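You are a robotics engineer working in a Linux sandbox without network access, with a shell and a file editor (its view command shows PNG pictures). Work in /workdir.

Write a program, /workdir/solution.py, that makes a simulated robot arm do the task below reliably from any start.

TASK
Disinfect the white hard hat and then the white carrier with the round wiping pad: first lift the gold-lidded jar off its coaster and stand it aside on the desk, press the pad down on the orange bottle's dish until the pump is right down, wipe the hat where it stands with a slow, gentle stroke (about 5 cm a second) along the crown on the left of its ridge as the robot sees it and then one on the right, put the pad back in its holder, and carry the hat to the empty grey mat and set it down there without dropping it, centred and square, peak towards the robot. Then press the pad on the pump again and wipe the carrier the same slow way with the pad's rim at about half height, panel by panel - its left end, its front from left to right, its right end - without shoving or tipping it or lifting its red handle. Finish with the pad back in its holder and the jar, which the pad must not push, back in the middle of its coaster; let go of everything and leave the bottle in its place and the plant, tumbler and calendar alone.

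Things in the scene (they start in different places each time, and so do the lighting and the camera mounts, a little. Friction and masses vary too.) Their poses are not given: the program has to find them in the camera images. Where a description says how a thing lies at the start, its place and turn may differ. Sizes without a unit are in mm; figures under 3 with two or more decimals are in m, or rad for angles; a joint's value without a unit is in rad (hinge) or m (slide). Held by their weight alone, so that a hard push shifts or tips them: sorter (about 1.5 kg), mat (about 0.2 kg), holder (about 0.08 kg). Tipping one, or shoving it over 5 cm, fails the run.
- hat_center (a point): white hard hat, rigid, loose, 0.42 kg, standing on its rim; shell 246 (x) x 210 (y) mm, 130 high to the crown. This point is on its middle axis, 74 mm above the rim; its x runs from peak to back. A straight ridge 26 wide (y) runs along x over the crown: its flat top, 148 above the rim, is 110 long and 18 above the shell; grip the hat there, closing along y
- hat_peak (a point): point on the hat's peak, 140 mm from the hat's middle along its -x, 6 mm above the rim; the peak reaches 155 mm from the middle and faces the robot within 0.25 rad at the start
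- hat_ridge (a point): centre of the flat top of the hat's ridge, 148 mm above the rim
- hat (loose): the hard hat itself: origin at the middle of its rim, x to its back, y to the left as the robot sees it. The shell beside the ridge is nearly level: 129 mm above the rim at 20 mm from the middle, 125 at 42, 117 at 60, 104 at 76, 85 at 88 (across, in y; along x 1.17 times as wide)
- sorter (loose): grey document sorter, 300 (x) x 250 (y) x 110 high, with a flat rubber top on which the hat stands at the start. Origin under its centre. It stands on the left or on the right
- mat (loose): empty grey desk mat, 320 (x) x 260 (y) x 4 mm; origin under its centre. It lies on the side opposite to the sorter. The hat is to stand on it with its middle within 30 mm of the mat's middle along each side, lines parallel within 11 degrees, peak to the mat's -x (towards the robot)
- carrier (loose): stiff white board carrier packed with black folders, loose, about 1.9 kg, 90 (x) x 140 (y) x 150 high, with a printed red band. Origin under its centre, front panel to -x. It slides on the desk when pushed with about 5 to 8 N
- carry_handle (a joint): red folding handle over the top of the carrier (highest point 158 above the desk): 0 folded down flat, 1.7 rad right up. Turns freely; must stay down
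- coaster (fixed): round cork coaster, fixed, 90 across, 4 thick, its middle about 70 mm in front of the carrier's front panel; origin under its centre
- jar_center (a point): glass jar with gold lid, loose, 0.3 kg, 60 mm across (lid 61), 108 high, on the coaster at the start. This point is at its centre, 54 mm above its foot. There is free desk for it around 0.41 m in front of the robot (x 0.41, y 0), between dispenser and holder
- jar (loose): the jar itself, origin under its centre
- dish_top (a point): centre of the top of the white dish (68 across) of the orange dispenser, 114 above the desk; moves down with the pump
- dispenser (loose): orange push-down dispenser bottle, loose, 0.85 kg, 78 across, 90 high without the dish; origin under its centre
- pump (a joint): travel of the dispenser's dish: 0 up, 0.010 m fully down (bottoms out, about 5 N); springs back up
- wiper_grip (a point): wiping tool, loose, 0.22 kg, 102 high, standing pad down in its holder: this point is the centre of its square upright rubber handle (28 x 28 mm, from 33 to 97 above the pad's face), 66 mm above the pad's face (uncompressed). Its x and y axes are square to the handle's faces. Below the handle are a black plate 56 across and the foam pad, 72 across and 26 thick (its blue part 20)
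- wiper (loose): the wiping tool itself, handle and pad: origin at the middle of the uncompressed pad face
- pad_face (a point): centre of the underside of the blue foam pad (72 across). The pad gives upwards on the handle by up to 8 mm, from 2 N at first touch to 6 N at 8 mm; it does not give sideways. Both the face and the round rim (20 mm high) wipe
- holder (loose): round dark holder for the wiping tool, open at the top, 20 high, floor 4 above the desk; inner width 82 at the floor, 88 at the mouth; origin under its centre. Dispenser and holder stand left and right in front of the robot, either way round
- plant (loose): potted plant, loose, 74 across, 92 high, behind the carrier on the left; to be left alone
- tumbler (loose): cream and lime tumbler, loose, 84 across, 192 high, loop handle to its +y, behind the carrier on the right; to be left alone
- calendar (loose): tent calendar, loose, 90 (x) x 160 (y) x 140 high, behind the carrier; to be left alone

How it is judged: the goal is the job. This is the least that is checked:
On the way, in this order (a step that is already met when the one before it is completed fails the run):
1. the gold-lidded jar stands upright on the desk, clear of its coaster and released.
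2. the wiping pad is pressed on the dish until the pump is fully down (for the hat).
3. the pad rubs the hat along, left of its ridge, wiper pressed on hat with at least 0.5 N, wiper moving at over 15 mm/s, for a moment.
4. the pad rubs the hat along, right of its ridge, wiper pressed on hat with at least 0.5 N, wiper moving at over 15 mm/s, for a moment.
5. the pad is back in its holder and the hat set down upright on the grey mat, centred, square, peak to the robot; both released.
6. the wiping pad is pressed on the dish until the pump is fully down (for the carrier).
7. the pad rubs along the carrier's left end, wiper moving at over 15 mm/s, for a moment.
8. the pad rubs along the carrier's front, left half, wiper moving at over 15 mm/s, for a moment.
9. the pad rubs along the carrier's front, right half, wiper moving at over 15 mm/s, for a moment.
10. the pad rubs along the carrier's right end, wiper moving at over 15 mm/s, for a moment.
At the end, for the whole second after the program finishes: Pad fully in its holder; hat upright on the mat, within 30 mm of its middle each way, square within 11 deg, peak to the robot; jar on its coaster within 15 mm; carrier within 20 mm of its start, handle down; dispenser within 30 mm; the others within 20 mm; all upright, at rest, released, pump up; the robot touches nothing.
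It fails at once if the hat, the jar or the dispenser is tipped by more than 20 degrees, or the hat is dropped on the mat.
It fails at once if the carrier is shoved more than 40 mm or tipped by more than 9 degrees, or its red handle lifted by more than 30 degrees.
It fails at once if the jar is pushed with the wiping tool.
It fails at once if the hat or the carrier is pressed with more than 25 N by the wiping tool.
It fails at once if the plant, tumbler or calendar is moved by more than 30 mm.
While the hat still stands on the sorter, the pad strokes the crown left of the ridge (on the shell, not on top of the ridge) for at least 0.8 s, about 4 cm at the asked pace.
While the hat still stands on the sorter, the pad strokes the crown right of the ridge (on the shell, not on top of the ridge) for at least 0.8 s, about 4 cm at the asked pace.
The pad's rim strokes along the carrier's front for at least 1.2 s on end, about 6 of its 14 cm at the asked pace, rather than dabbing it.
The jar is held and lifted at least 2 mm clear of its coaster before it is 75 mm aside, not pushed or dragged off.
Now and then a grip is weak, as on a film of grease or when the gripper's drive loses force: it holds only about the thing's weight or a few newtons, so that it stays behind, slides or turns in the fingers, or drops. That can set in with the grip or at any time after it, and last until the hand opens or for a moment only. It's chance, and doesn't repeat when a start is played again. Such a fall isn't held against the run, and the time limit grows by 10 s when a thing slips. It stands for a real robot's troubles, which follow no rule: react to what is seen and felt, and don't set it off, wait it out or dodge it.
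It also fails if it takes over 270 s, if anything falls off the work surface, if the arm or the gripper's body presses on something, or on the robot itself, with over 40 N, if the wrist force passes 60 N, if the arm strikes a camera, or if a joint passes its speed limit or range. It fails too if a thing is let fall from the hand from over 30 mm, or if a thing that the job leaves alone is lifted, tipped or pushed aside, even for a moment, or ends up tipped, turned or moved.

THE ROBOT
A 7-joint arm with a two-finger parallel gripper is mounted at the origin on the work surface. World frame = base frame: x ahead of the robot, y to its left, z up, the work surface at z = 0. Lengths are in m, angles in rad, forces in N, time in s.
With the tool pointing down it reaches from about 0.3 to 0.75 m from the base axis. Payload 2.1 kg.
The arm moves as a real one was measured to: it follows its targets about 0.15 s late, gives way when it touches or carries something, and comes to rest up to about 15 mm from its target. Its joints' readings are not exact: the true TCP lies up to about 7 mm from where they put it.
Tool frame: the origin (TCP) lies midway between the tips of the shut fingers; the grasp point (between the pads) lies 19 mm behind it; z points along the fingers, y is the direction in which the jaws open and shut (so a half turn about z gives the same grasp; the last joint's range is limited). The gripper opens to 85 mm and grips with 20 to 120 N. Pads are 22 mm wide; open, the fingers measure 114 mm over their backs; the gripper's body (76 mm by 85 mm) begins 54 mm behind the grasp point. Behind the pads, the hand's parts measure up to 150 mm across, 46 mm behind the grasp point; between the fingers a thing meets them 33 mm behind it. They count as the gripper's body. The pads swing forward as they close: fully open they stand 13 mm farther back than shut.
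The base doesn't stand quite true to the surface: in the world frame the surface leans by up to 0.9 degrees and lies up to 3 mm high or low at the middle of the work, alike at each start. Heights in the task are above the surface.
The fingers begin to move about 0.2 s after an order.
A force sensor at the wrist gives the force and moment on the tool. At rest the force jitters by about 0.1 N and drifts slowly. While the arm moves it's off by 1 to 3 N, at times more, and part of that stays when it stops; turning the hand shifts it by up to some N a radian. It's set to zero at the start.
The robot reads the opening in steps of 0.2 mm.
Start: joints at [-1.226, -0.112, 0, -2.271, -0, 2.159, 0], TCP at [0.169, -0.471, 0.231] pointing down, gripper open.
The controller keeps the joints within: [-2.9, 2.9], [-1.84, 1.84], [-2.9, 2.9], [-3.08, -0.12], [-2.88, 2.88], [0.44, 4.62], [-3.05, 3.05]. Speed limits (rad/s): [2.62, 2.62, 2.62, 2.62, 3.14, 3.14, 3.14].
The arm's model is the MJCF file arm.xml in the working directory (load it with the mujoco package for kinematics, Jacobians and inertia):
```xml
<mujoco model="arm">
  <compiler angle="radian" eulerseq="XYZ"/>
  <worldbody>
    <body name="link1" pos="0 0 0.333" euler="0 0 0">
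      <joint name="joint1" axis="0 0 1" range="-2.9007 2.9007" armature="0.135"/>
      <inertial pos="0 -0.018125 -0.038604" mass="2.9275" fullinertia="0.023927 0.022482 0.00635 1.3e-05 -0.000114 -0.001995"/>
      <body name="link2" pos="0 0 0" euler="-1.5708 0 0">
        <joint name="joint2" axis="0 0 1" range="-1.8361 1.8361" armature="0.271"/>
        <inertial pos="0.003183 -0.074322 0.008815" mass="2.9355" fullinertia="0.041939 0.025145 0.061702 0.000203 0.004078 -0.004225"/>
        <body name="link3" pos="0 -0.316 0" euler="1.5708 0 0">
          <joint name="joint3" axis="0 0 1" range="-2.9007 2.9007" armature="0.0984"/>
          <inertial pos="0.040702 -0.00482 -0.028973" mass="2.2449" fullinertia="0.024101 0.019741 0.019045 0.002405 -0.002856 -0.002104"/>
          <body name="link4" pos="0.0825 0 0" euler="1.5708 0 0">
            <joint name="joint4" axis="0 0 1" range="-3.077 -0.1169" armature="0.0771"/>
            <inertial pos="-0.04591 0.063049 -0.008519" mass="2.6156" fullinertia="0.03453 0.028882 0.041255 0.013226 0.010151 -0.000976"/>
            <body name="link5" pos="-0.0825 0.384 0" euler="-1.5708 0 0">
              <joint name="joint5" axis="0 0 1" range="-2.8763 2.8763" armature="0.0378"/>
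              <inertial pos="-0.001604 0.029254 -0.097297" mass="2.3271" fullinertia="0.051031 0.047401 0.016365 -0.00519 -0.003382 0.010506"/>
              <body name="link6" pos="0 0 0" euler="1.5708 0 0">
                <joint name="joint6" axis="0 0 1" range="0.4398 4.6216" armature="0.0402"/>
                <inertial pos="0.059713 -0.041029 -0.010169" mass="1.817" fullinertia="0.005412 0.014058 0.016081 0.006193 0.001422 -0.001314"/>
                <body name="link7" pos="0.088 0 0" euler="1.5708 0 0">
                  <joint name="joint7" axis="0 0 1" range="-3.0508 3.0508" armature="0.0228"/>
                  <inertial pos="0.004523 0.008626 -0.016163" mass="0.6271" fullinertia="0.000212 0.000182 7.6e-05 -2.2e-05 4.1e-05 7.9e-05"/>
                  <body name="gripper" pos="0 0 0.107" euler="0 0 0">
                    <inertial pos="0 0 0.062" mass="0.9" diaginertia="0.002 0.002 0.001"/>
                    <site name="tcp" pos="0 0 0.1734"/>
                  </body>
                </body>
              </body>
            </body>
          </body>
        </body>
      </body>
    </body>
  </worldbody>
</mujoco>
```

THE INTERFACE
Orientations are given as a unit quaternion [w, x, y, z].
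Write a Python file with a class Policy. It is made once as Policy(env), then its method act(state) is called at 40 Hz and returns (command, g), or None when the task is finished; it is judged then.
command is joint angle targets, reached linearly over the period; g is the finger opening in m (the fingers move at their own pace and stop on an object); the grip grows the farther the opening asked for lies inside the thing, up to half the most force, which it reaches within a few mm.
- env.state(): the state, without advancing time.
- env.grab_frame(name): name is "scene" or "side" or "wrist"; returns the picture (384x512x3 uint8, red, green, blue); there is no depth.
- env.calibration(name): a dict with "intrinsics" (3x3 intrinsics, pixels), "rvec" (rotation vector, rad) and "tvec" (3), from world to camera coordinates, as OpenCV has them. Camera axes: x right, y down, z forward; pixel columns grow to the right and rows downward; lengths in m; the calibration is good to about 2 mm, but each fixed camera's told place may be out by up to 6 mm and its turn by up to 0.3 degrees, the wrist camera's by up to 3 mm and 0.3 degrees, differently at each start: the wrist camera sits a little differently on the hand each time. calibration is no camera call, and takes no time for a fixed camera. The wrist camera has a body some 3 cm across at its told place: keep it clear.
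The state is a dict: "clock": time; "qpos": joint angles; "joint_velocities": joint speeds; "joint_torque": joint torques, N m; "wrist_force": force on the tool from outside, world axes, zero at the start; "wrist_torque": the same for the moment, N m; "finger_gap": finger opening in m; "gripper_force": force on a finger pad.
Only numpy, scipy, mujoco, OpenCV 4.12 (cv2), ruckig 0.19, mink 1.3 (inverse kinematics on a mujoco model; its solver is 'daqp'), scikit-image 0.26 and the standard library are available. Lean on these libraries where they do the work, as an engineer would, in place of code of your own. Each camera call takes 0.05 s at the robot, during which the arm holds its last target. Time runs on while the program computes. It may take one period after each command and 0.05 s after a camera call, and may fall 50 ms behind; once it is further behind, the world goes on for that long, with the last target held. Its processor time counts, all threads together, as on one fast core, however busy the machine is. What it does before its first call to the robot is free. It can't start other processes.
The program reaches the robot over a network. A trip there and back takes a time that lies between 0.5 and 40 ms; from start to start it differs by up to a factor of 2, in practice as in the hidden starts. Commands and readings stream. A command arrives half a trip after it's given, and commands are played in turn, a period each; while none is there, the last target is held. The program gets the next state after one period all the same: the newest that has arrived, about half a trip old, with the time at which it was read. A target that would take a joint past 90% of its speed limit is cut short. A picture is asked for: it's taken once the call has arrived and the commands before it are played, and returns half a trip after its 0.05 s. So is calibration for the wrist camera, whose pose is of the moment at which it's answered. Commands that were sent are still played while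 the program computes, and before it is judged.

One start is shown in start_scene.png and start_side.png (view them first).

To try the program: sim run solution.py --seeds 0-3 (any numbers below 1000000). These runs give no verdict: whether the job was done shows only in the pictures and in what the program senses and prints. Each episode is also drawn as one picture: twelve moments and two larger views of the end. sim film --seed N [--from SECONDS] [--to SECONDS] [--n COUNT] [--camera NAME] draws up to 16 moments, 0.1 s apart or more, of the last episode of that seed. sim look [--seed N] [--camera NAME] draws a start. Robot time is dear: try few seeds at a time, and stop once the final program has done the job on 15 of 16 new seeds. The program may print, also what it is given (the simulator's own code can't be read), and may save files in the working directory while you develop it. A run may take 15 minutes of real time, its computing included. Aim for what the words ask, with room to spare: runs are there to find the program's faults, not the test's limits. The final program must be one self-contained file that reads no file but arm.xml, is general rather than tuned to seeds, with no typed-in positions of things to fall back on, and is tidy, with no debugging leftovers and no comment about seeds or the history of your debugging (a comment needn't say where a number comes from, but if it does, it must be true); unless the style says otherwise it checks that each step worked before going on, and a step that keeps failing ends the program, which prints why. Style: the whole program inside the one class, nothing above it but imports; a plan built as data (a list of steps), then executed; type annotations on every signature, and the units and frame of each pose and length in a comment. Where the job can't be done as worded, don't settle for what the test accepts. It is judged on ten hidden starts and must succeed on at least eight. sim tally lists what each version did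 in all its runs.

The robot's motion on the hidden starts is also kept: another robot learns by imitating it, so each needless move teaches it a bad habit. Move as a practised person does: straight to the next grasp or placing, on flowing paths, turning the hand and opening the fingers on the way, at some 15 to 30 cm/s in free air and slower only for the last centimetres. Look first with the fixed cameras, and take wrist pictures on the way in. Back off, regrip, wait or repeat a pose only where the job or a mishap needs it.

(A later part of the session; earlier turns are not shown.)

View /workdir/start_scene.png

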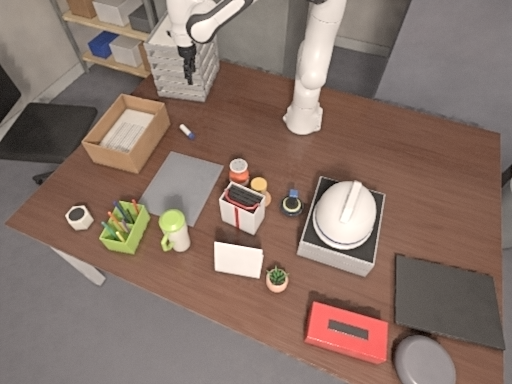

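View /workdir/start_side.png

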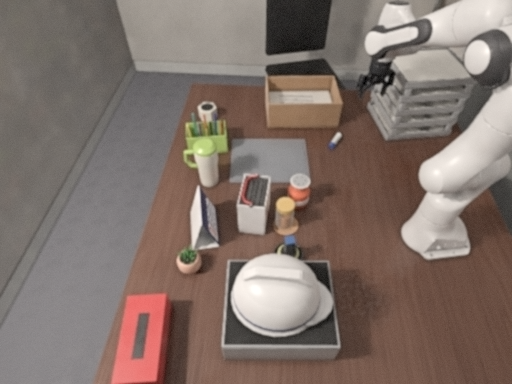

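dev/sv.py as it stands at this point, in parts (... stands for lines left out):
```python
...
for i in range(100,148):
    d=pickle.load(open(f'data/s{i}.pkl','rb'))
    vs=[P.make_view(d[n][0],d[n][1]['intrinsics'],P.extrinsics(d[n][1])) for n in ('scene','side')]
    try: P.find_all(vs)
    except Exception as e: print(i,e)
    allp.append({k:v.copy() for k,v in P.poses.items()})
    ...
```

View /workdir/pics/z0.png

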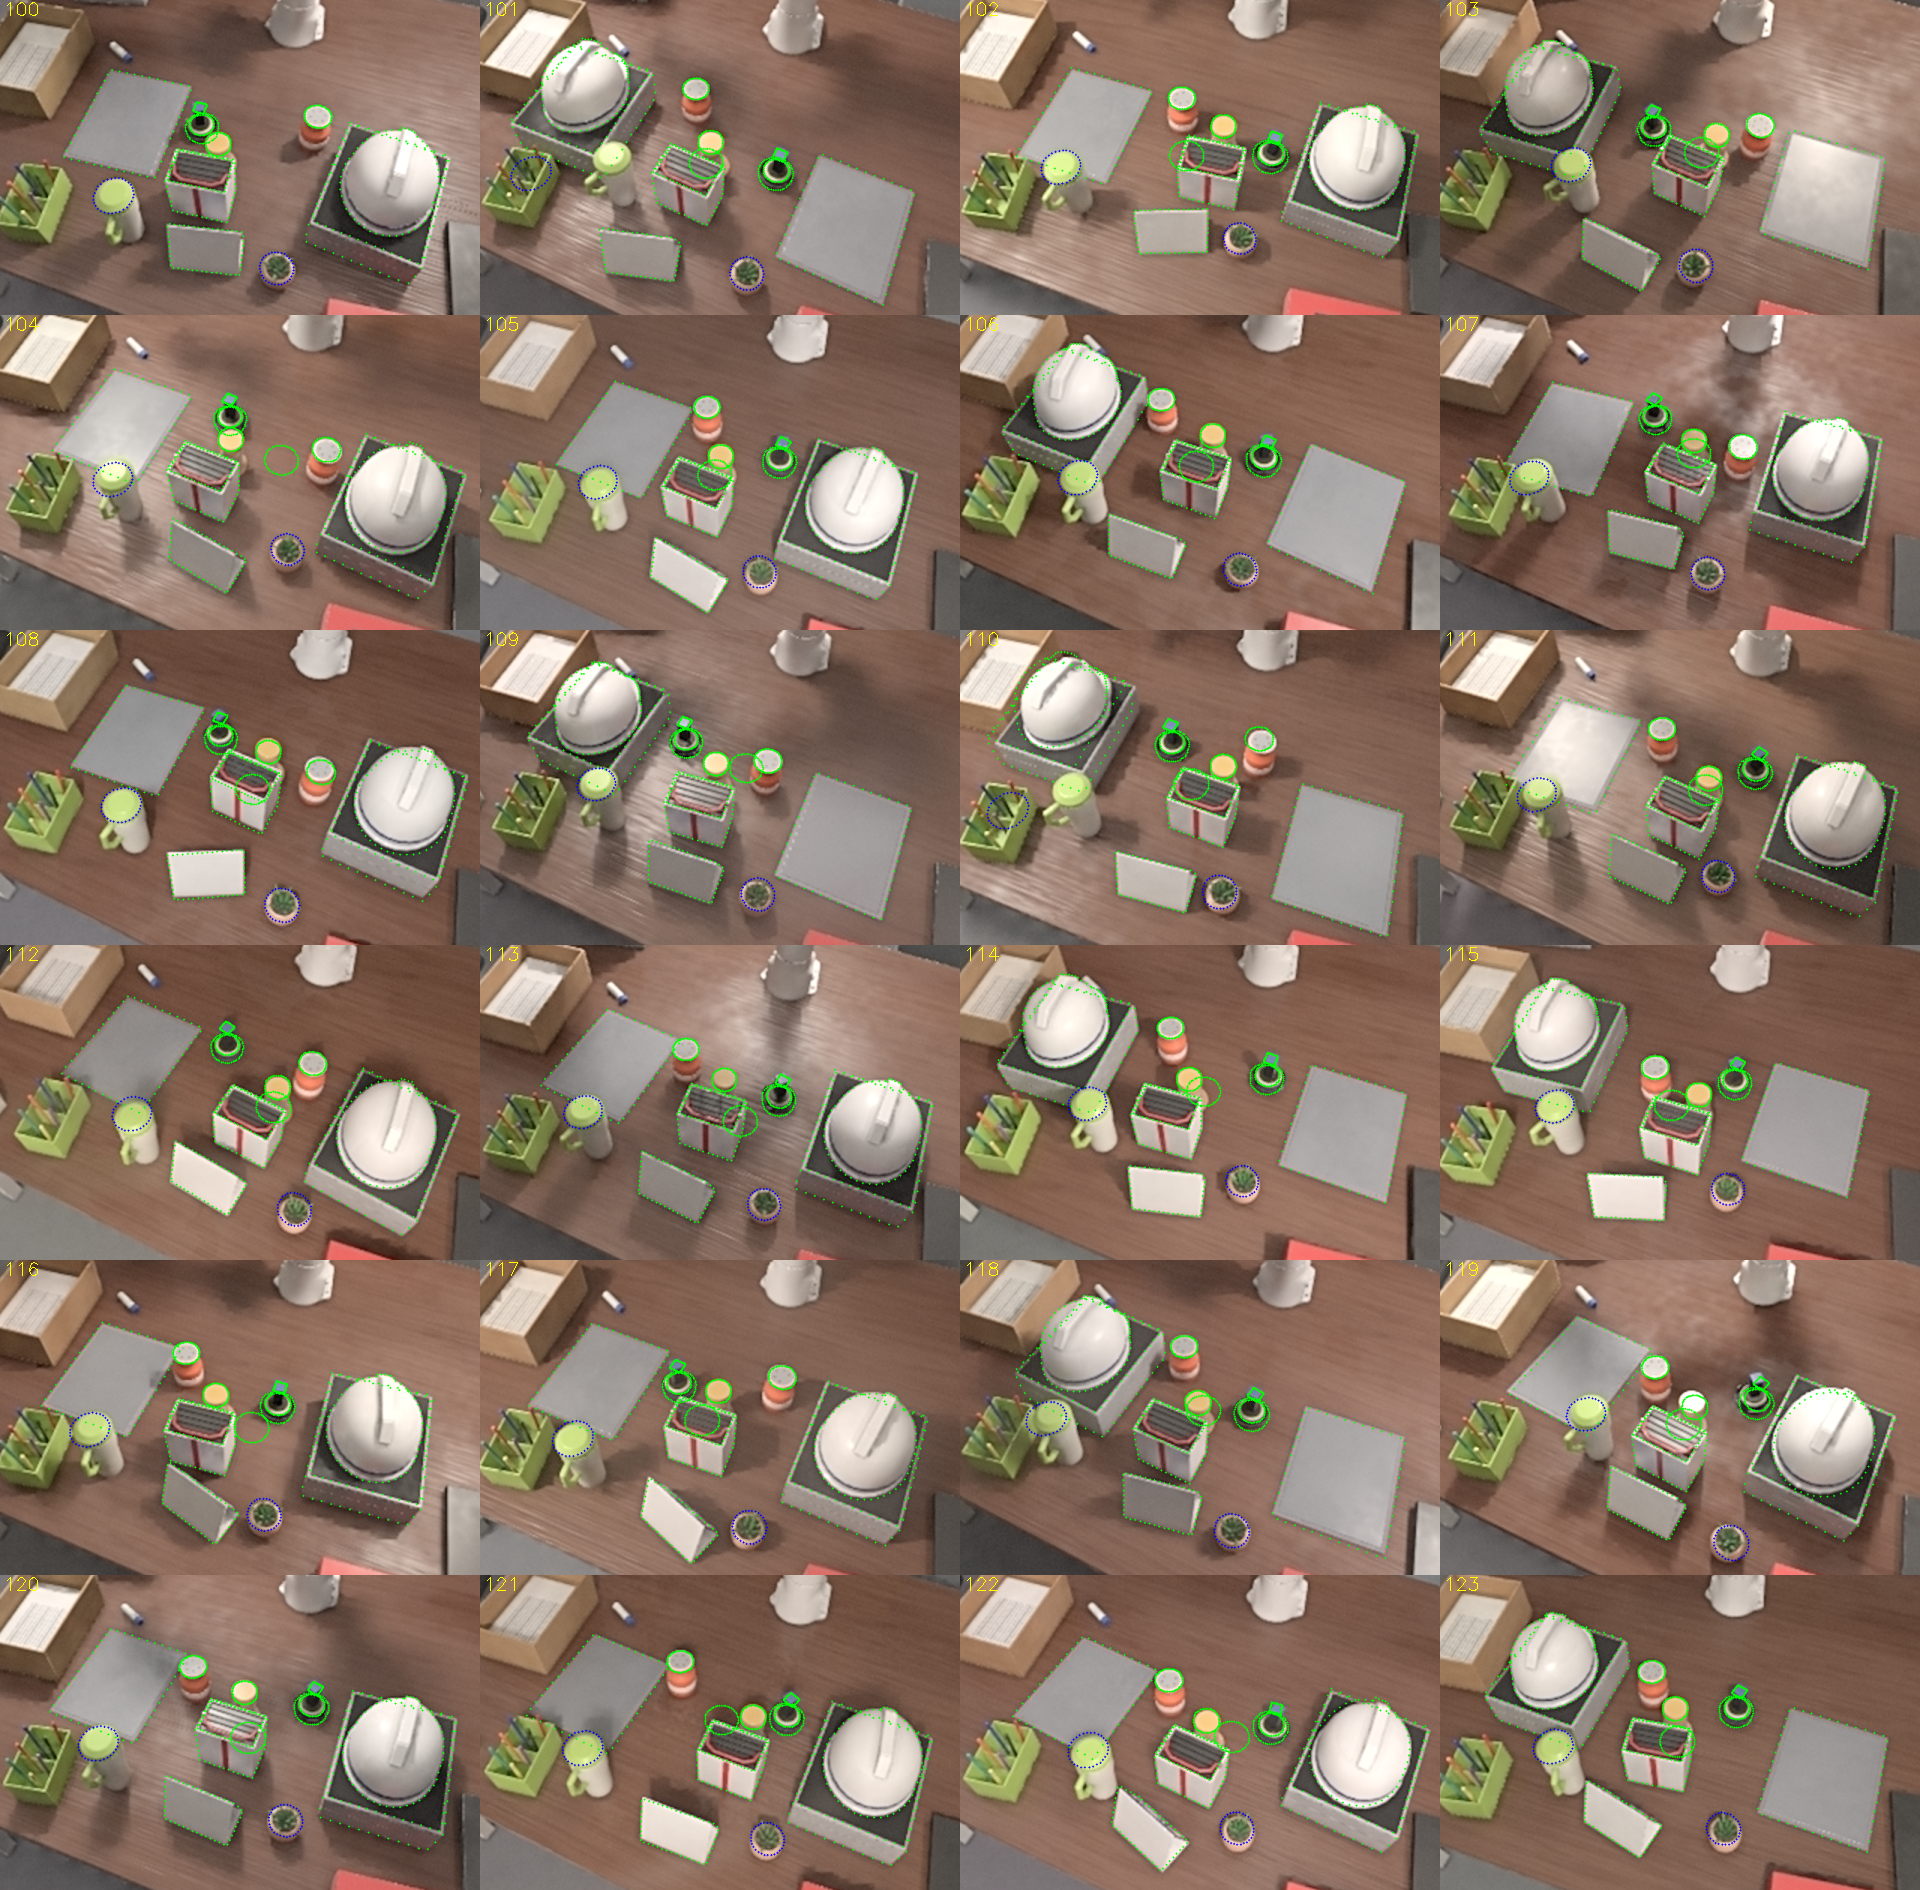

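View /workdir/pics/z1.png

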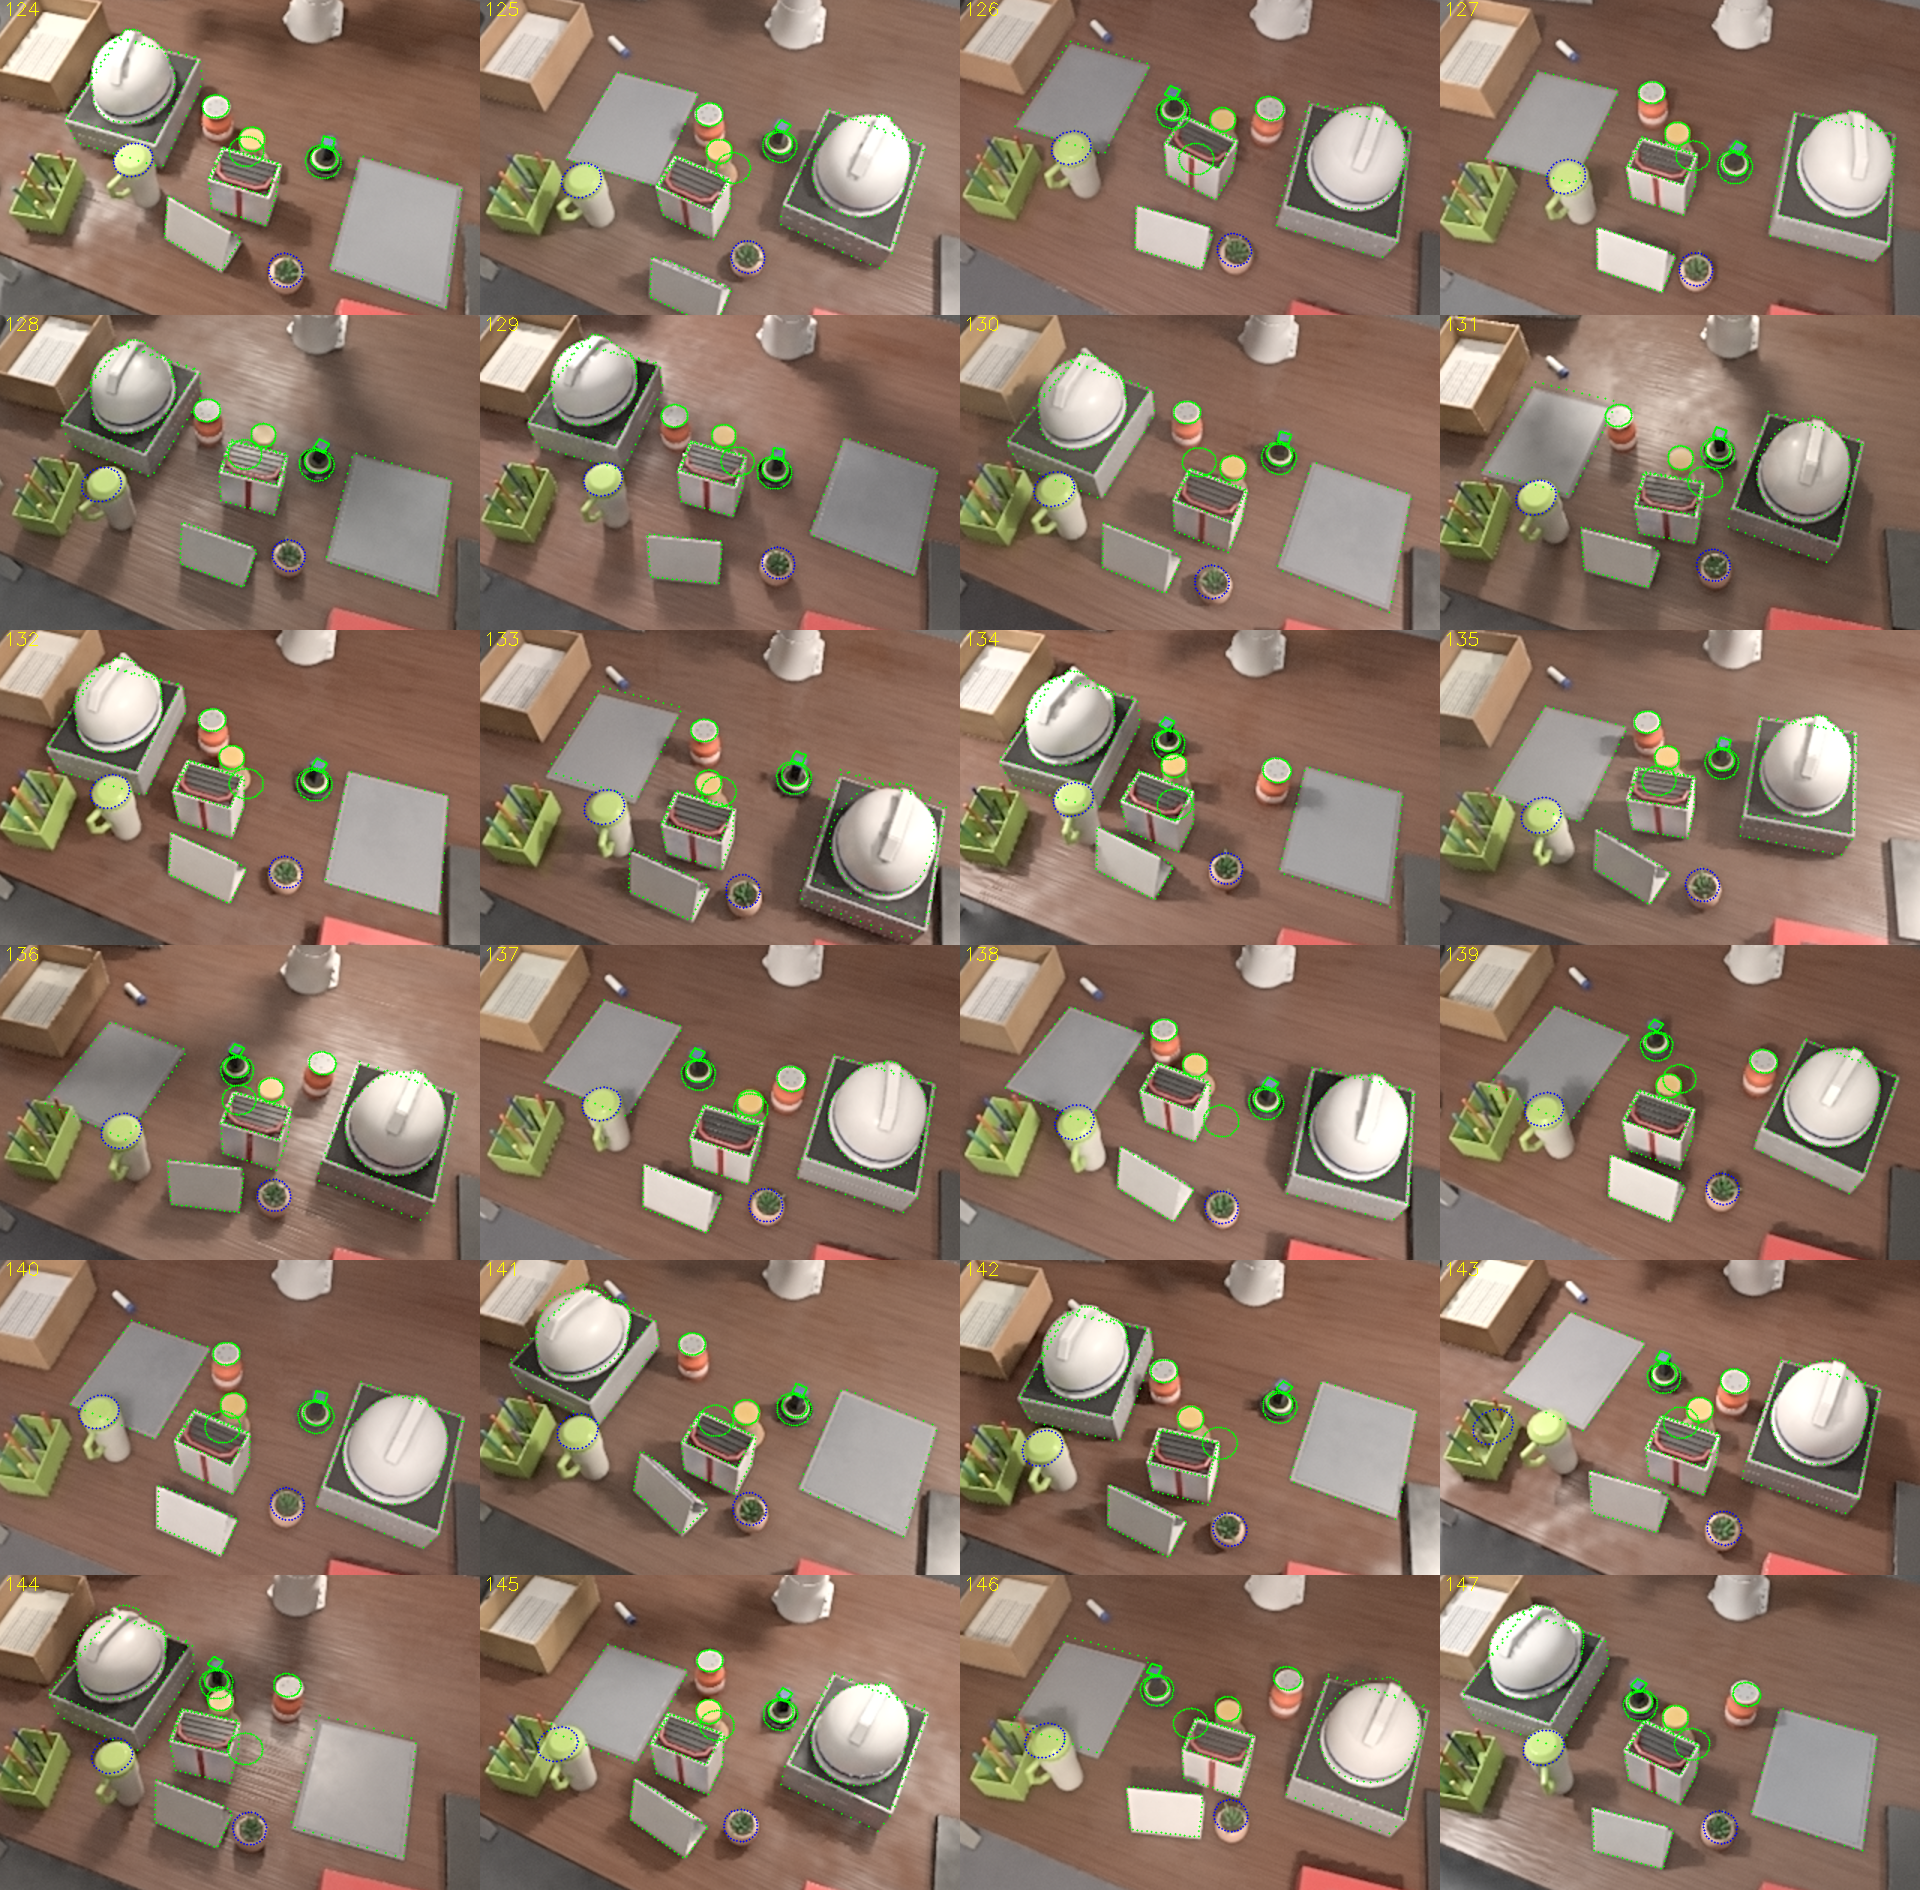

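```bash
cd /workdir; python - <<'E'
s=open('solution.py').read()
def rep(a,b):
    global s
    assert s.count(a)>=1,a
    s=s.replace(a,b)
def between(a,b,new):
    global s
    i=s.index(a); j=s.index(b,i); s=s[:i]+new+s[j:]
rep(", 'tumbler': ('green', 0.185, 0.08),",",")
rep("        self.poses['tumbler'] = marked('tumbler', 0.0, behind, (-0.33, 0.0))\n","")
rep("        self.poses['plant'] =","        self.locate('tumbler', views, self.pose([np.mean(behind), -0.2, 0]), 0.12, 0.008)\n        self.poses['plant'] =")
rep("            'calendar': [('grey'","            'tumbler': [('green', lathe((0.042, 0.170), (0.042, 0.186), (0.036, 0.192))), ('white', lathe((0.032, 0), (0.039, 0.165)))],\n            'calendar': [('grey'")
rep("(0, 0, 0, 0.060, 0.192)","(0, 0, 0, 0.044, 0.192)")
between("            free = np.ones(len(points), bool)","            runs =",'''            free = self.clearance(points, 0.0) < points[:, 2]
''')
between("    def rim_floor","    def beside_carrier",'''    def clearance(self, points: np.ndarray, extra: float) -> np.ndarray:
        """For positions (m, world) of the pad beside the carrier, the height (m, world) that its face needs
        for pad and knuckles to clear the neighbours, with an extra gap (m) to the usual one."""
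        knuckle = 0.040 * self.rotation(self.poses['carrier'])[:2, 0]  # m, world, from the pad's axis
        parts = ((0.0, self.PAD_RADIUS, 0.0), (knuckle, 0.022, 0.100), (-knuckle, 0.022, 0.100))  # shift, radius, height over the face
        return np.max([self.top_near(name, points[:, :2] + shift, radius + extra + (0.003 if name == 'sorter' else 0.008)) - height
                       for name in self.BULK.keys() - {'carrier', 'wiper'} for shift, radius, height in parts], axis=0)

    def rim_floor(self, hand: np.ndarray) -> float:
        """The lowest TCP height (m, world) at which a hand pose (world) beside the carrier clears its neighbours."""
        return self.clearance(hand[None, :3], 0.0)[0] + 0.008 + self.in_hand[2]

''')
rep("self.clearance(points, 0.0)","self.clearance(points)"); rep("self.clearance(hand[None, :3], 0.0)","self.clearance(hand[None, :3])")
rep("points: np.ndarray, extra: float) -> np.ndarray:","points: np.ndarray) -> np.ndarray:"); rep(" to clear the neighbours, with an extra gap (m) to the usual one."," to clear the neighbours."); rep("radius + extra + (","radius + (")
rep("""            self.poses[name][:2] += shift
""","""            self.poses[name][:2] += shift
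            self.poses[name][2] = desk + (self.SORTER_TOP if name == 'hat' else 0.0)
""")
rep("    DISH_TOP = 0.114 ","    SORTER_TOP = 0.110      # m, sorter frame\n    DISH_TOP = 0.114 ")
rep("self.poses['sorter'] + 0.110 * self.UP","self.poses['sorter'] + self.SORTER_TOP * self.UP"); rep("self.poses['sorter'][2] + 0.110","self.poses['sorter'][2] + self.SORTER_TOP"); rep("marked('hat', 0.110,","marked('hat', self.SORTER_TOP,")
rep("self.lower(hand, 0.014, 1.35","self.lower(hand, 0.016, 1.35")
rep("self.check_place('jar', spot, 0.008 if place == 'coaster' else 0.02)","self.check_place('jar', self.wrist_view(), spot, 0.008 if place == 'coaster' else 0.02)")
rep("self.check_place('wiper', floor,","self.check_place('wiper', self.wrist_view(), floor,")
rep("""        self.check_place('hat', middle, 0.015)
        self.check(abs(self.poses['hat'][3] - mat[3]) < 0.10,""","""        view = self.wrist_view()
        self.sharpen('mat', view, 0.020, 0.003)
        mat = self.poses['mat']
        self.check_place('hat', view, mat[:3] + (0, 0, self.BASE), 0.020)
        self.check(abs(self.poses['hat'][3] - mat[3]) < 0.10,""")
rep("""        middle = mat[:3] + (0, 0, self.BASE)
        hand = self.hand_for(middle, mat[3])""","""        hand = self.hand_for(mat[:3] + (0, 0, self.BASE), mat[3])""")
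rep("def check_place(self, name: str, point","def check_place(self, name: str, view: View, point"); rep("self.refind(name, self.wrist_view(), reach=0.009)","self.refind(name, view, reach=0.009)")
open('solution.py','w').write(s)
E
sed -i "s/    try: P.find_all(vs)/    P.poses={}\n    try: P.find_all(vs)/" dev/sv.py; python dev/sv.py | grep -v "'82@65', '132@65', '82@65'"
cat > dev/ev.py <<'E'
import sys; sys.path.insert(0,'dev'); sys.path.insert(0,'.')
from u import *
import re
def ev(h):
    d,P,view=loadrun(h); L=d['log']; N=d['notes']; t=np.array([l[0]['clock'] for l in L]); p=np.array([fk(l[0]['qpos']+P.JOINT_OFFSET)[0] for l in L]); v=np.linalg.norm(np.gradient(p,t,axis=0)[:,:2],axis=1)
    F=np.array([l[0]['wrist_force'] for l in L]); T=np.array([l[0]['wrist_torque'] for l in L]); gf=np.array([l[0]['gripper_force'] for l in L]); held=np.array([bool(l[4]) for l in L]); o=[]
    ends=[n for n in N if len(n)==3 and 'did not stay' in n[2]]; mets=[n for n in N if len(n)==3 and 'did not meet' in n[2]]
    for e in ends:
        m=max(x[0] for x in mets if x[0]<e[0]); i,j=np.searchsorted(t,[m,e[0]]); j+=4
        if 'hat' in e[2]: f=F[:,2]-np.median(F[i-26:i-6,2]); th=1.0
        else: dT=(T-np.median(T[i-16:i-6],0))[:,:2]/.23; dirn=dT[i:j].mean(0); mv=(p[j]-p[i])[:2]; mv/=np.linalg.norm(mv); f=abs(dT@mv); th=.3
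        ok=(f[i:j]>th)&(v[i:j]>.015); best=max([len(list(g)) for k,g in __import__('itertools').groupby(ok) if k] or [0]); o.append('%.1fs[%.1f-%.1f]'%(best/40,f[i+8:j-6].min(),f[i:j].max()))
    weak=t[held&(gf<30)]
    n=len(d['pics']); s=''
    if d['pics'][-2]['name']=='side' and n>5:
        a=[view(0),view(1)]; b=[view(n-3),view(n-2)]; P.poses={}; P.find_all(a); A=P.poses; mv={}
        for k in ('carrier','dispenser','sorter','mat','calendar','tumbler','holder'):
            r=[]
            for x,y in zip(a,b):
                r0,q0=P.fit(k,[x],A[k],1e-4); r1,q1=P.fit(k,[y],r0,1e-4)
                if q1>.6*q0 and q1>.35: r.append(np.linalg.norm((r1-r0)[:2])*1000)
            mv[k[:4]]=round(min(r),1) if r else None
        s=str(mv).replace('np.float64','').replace("'",'').replace('(','').replace(')','')
    pl=[re.sub('the | is off its place by| m$','',x[2]) for x in N if len(x)==3 and 'off its place' in x[2]]
    print(h,'%.0fs'%t[-1],' '.join(o),'weak',weak[[0,-1]] if len(weak) else '', [x[2][-9:-3] for x in N if len(x)==3 and 'pump' in x[2]],'\n     ',s,'\n     ',*pl[1:])
for h in sys.argv[1:]: ev(h)
E
dev/run.sh 119; dev/run.sh 114; dev/run.sh 144; dev/run.sh 131; python dev/ev.py $(grep -o 'log .*' data/runs.txt | tail -4 | cut -c5-)
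```

View /workdir/pics/z0.png

```text
100 [1.   0.79 1.   0.84 0.99 0.74 0.95 0.99 0.57] [0.41 0.  ] [0.147 0.168 0.14 ] ['82@65', '132@65', '59@65']
101 [1.   0.74 1.   0.87 0.92 0.56 0.98 0.96 0.41] [0.41 0.  ] [0.14  0.142 0.163] ['82@65', '132@65', '35@98']
104 [0.96 0.64 1.   0.81 0.99 0.83 0.9  0.89 0.39] [0.41  0.025] [0.144 0.169 0.128] ['82@65', '132@65', '49@65']
107 [1.   0.71 1.   0.87 1.   0.86 0.88 0.97 0.42] [0.405 0.   ] [0.105 0.146 0.148] ['82@65', '112@65', '82@65']
111 [1.   0.71 0.97 0.89 1.   0.75 0.84 0.9  0.38] [0.41 0.  ] [0.143 0.125 0.14 ] ['41@65', '132@65', '82@65']
114 [1.   0.73 1.   0.87 0.96 0.6  1.   1.   0.56] [0.41 0.  ] [0.135 0.143 0.134] ['82@65', '132@65', '27@98']
115 [1.   0.74 1.   0.88 1.   0.65 1.   0.97 0.49] [ 0.395 -0.025] [0.158 0.127 0.127] ['55@65', '129@65', '82@65']
118 [1.   0.7  1.   0.88 1.   0.65 0.99 1.   0.43] [ 0.385 -0.01 ] [0.17  0.125 0.129] ['64@65', '132@65', '82@65']
119 [0.66 0.52 0.66 0.72 0.73 0.67 0.71 0.85 0.42] [ 0.41  -0.005] [0.14  0.152 0.129] ['82@65', '132@65', '31@98']
122 [1.   0.7  0.72 0.69 0.81 0.71 0.7  0.99 0.49] [0.41 0.  ] [0.141 0.151 0.146] ['53@65', '132@65', '82@65']
125 [1.   0.67 1.   0.85 0.99 0.82 0.9  0.97 0.46] [ 0.36  -0.015] [0.196 0.131 0.127] ['57@65', '132@65', '82@65']
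131 [1.   0.54 0.93 0.76 0.88 0.8  0.78 0.91 0.45] [ 0.41 -0.04] [0.137 0.153 0.125] ['39@65', '132@65', '82@65']
133 [1.   0.59 0.64 0.66 0.7  0.68 0.75 0.8  0.38] [0.405 0.01 ] [0.18  0.126 0.131] ['72@65', '132@65', '59@65']
134 [0.86 0.84 1.   0.65 0.98 0.64 1.   0.88 0.45] [0.41  0.005] [0.137 0.188 0.129] ['82@65', '132@65', '41@65']
137 [1.   0.75 1.   0.79 0.99 0.76 0.92 1.   0.46] [0.41 0.  ] [0.167 0.141 0.135] ['55@65', '132@65', '82@65']
141 [1.   0.7  0.81 0.78 0.69 0.62 1.   0.91 0.46] [0.41 0.  ] [0.163 0.141 0.165] ['45@65', '132@65', '61@65']
142 [1.   0.69 0.85 0.81 0.98 0.64 0.86 0.84 0.5 ] [0.41 0.  ] [0.163 0.13  0.186] ['74@65', '132@65', '70@65']
143 [0.95 0.64 1.   0.83 1.   0.76 0.97 0.94 0.46] [0.385 0.   ] [0.194 0.126 0.13 ] ['53@65', '132@65', '82@65']
144 [0.97 0.59 0.79 0.65 0.77 0.53 0.82 0.9  0.46] [0.36  0.005] [0.169 0.115 0.118] ['82@65', '132@65', '76@65']
jar [ 0.458 -0.058 -0.009 -0.514] [0.578 0.078 0.015 0.371] 0.0
wiper [ 0.398 -0.182 -0.01  -0.384] [0.504 0.186 0.012 0.191] 0.078
dispenser [ 0.393 -0.183 -0.011 -0.664] [0.503 0.186 0.011 0.328] 0.078
carrier [ 0.575 -0.065 -0.01  -0.099] [0.691 0.066 0.014 0.127] 0.0
hat [ 0.459 -0.405  0.099 -0.199] [0.581 0.375 0.12  0.231] 0.296
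sorter [ 0.456 -0.415 -0.012 -0.096] [0.579 0.375 0.012 0.1  ] 0.295
mat [ 0.452 -0.392 -0.013 -0.088] [0.588 0.4   0.013 0.095] 0.301
calendar [ 0.764 -0.069 -0.01  -0.325] [0.871 0.038 0.018 0.515] 0.0
tumbler [ 0.705 -0.285 -0.006 -1.321] [ 0.799 -0.18   0.018  0.827] 0.18
plant [0.724 0.128 0.    0.   ] [0.808 0.208 0.    0.   ] 0.128
holder [ 0.398 -0.182 -0.014 -0.384] [0.504 0.186 0.008 0.191] 0.078
seed 119: ran (71.29 s, 0.19 s of it while the program computed)
  peaks (forces smoothed over 0.04 s; joint_speed as a share of its limit): {'wrist_N': 10.07, 'joint_speed': 0.43}
  printed:
    log 8033_16671
seed 119 drawn, picture: /workdir/pics/film_76_119.png
1 run
seed 114: ran (71.83 s, 0.19 s of it while the program computed)
  peaks (forces smoothed over 0.04 s; joint_speed as a share of its limit): {'wrist_N': 11.33, 'joint_speed': 0.47}
  printed:
    log 3831_16739
seed 114 drawn, picture: /workdir/pics/film_77_114.png
1 run
seed 144: ran (68.95 s, 0.19 s of it while the program computed)
  peaks (forces smoothed over 0.04 s; joint_speed as a share of its limit): {'wrist_N': 11.24, 'joint_speed': 0.51}
  printed:
    log 7768_16806
seed 144 drawn, picture: /workdir/pics/film_78_144.png
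1 run
seed 131: ran (73.16 s, 0.2 s of it while the program computed)
  peaks (forces smoothed over 0.04 s; joint_speed as a share of its limit): {'wrist_N': 10.71, 'joint_speed': 0.44}
  printed:
    log 2790_16865
seed 131 drawn, picture: /workdir/pics/film_79_131.png
1 run
8033_16671 70s 1.8s[2.7-4.0] 1.8s[2.2-3.7] 1.7s[1.5-2.6] 2.7s[1.8-2.9] 0.7s[0.0-2.3] weak  [' 0.018', ' 0.018'] 
      {carr: 0.5, disp: 0.5, sort: 0.2, mat: 0.9, cale: 0.7, tumb: 0.6, hold: 0.5} 
      wiper [-0.001 -0.    -0.001] hat [ 0.002  0.008 -0.001] wiper [ 0.    -0.002 -0.002] jar [ 0.001 -0.    -0.001]
3831_16739 70s 1.8s[2.4-3.7] 1.8s[2.2-3.5] 1.7s[1.2-2.6] 2.7s[1.6-2.5] 0.5s[0.0-2.3] weak  [' 0.019', ' 0.019'] 
      {carr: 0.1, disp: 0.7, sort: 1.5, mat: 0.1, cale: 0.0, tumb: 0.3, hold: 0.8} 
      wiper [-0.    -0.     0.001] hat [ 0.005 -0.003 -0.001] wiper [ 0.002 -0.001  0.001] jar [ 0.002 -0.     0.   ]
7768_16806 67s 1.9s[1.9-3.9] 1.9s[2.5-3.7] 1.7s[1.2-2.7] 2.7s[1.5-2.6] 1.5s[0.8-2.5] weak  [' 0.015', ' 0.016'] 
      {carr: 1.8, disp: 0.3, sort: 1.1, mat: 0.2, cale: 1.0, tumb: 0.3, hold: 2.9} 
      wiper [-0.001 -0.    -0.005] hat [-0.001 -0.004 -0.002] wiper [ 0.    -0.001 -0.005] jar [ 0.001 -0.    -0.005]
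2790_16865 72s 1.8s[1.9-3.5] 1.8s[2.2-3.5] 1.6s[0.6-2.6] 2.7s[1.5-2.5] 1.7s[1.3-2.7] weak  [' 0.018', ' 0.018'] 
      {carr: 0.2, disp: 0.1, sort: 0.3, mat: 0.4, cale: 0.7, tumb: 0.1, hold: 4.8} 
      wiper [-0.001 -0.     0.   ] hat [-0.005  0.011 -0.002] wiper [-0.    -0.001  0.   ] jar [ 0.002 -0.001 -0.001]
```

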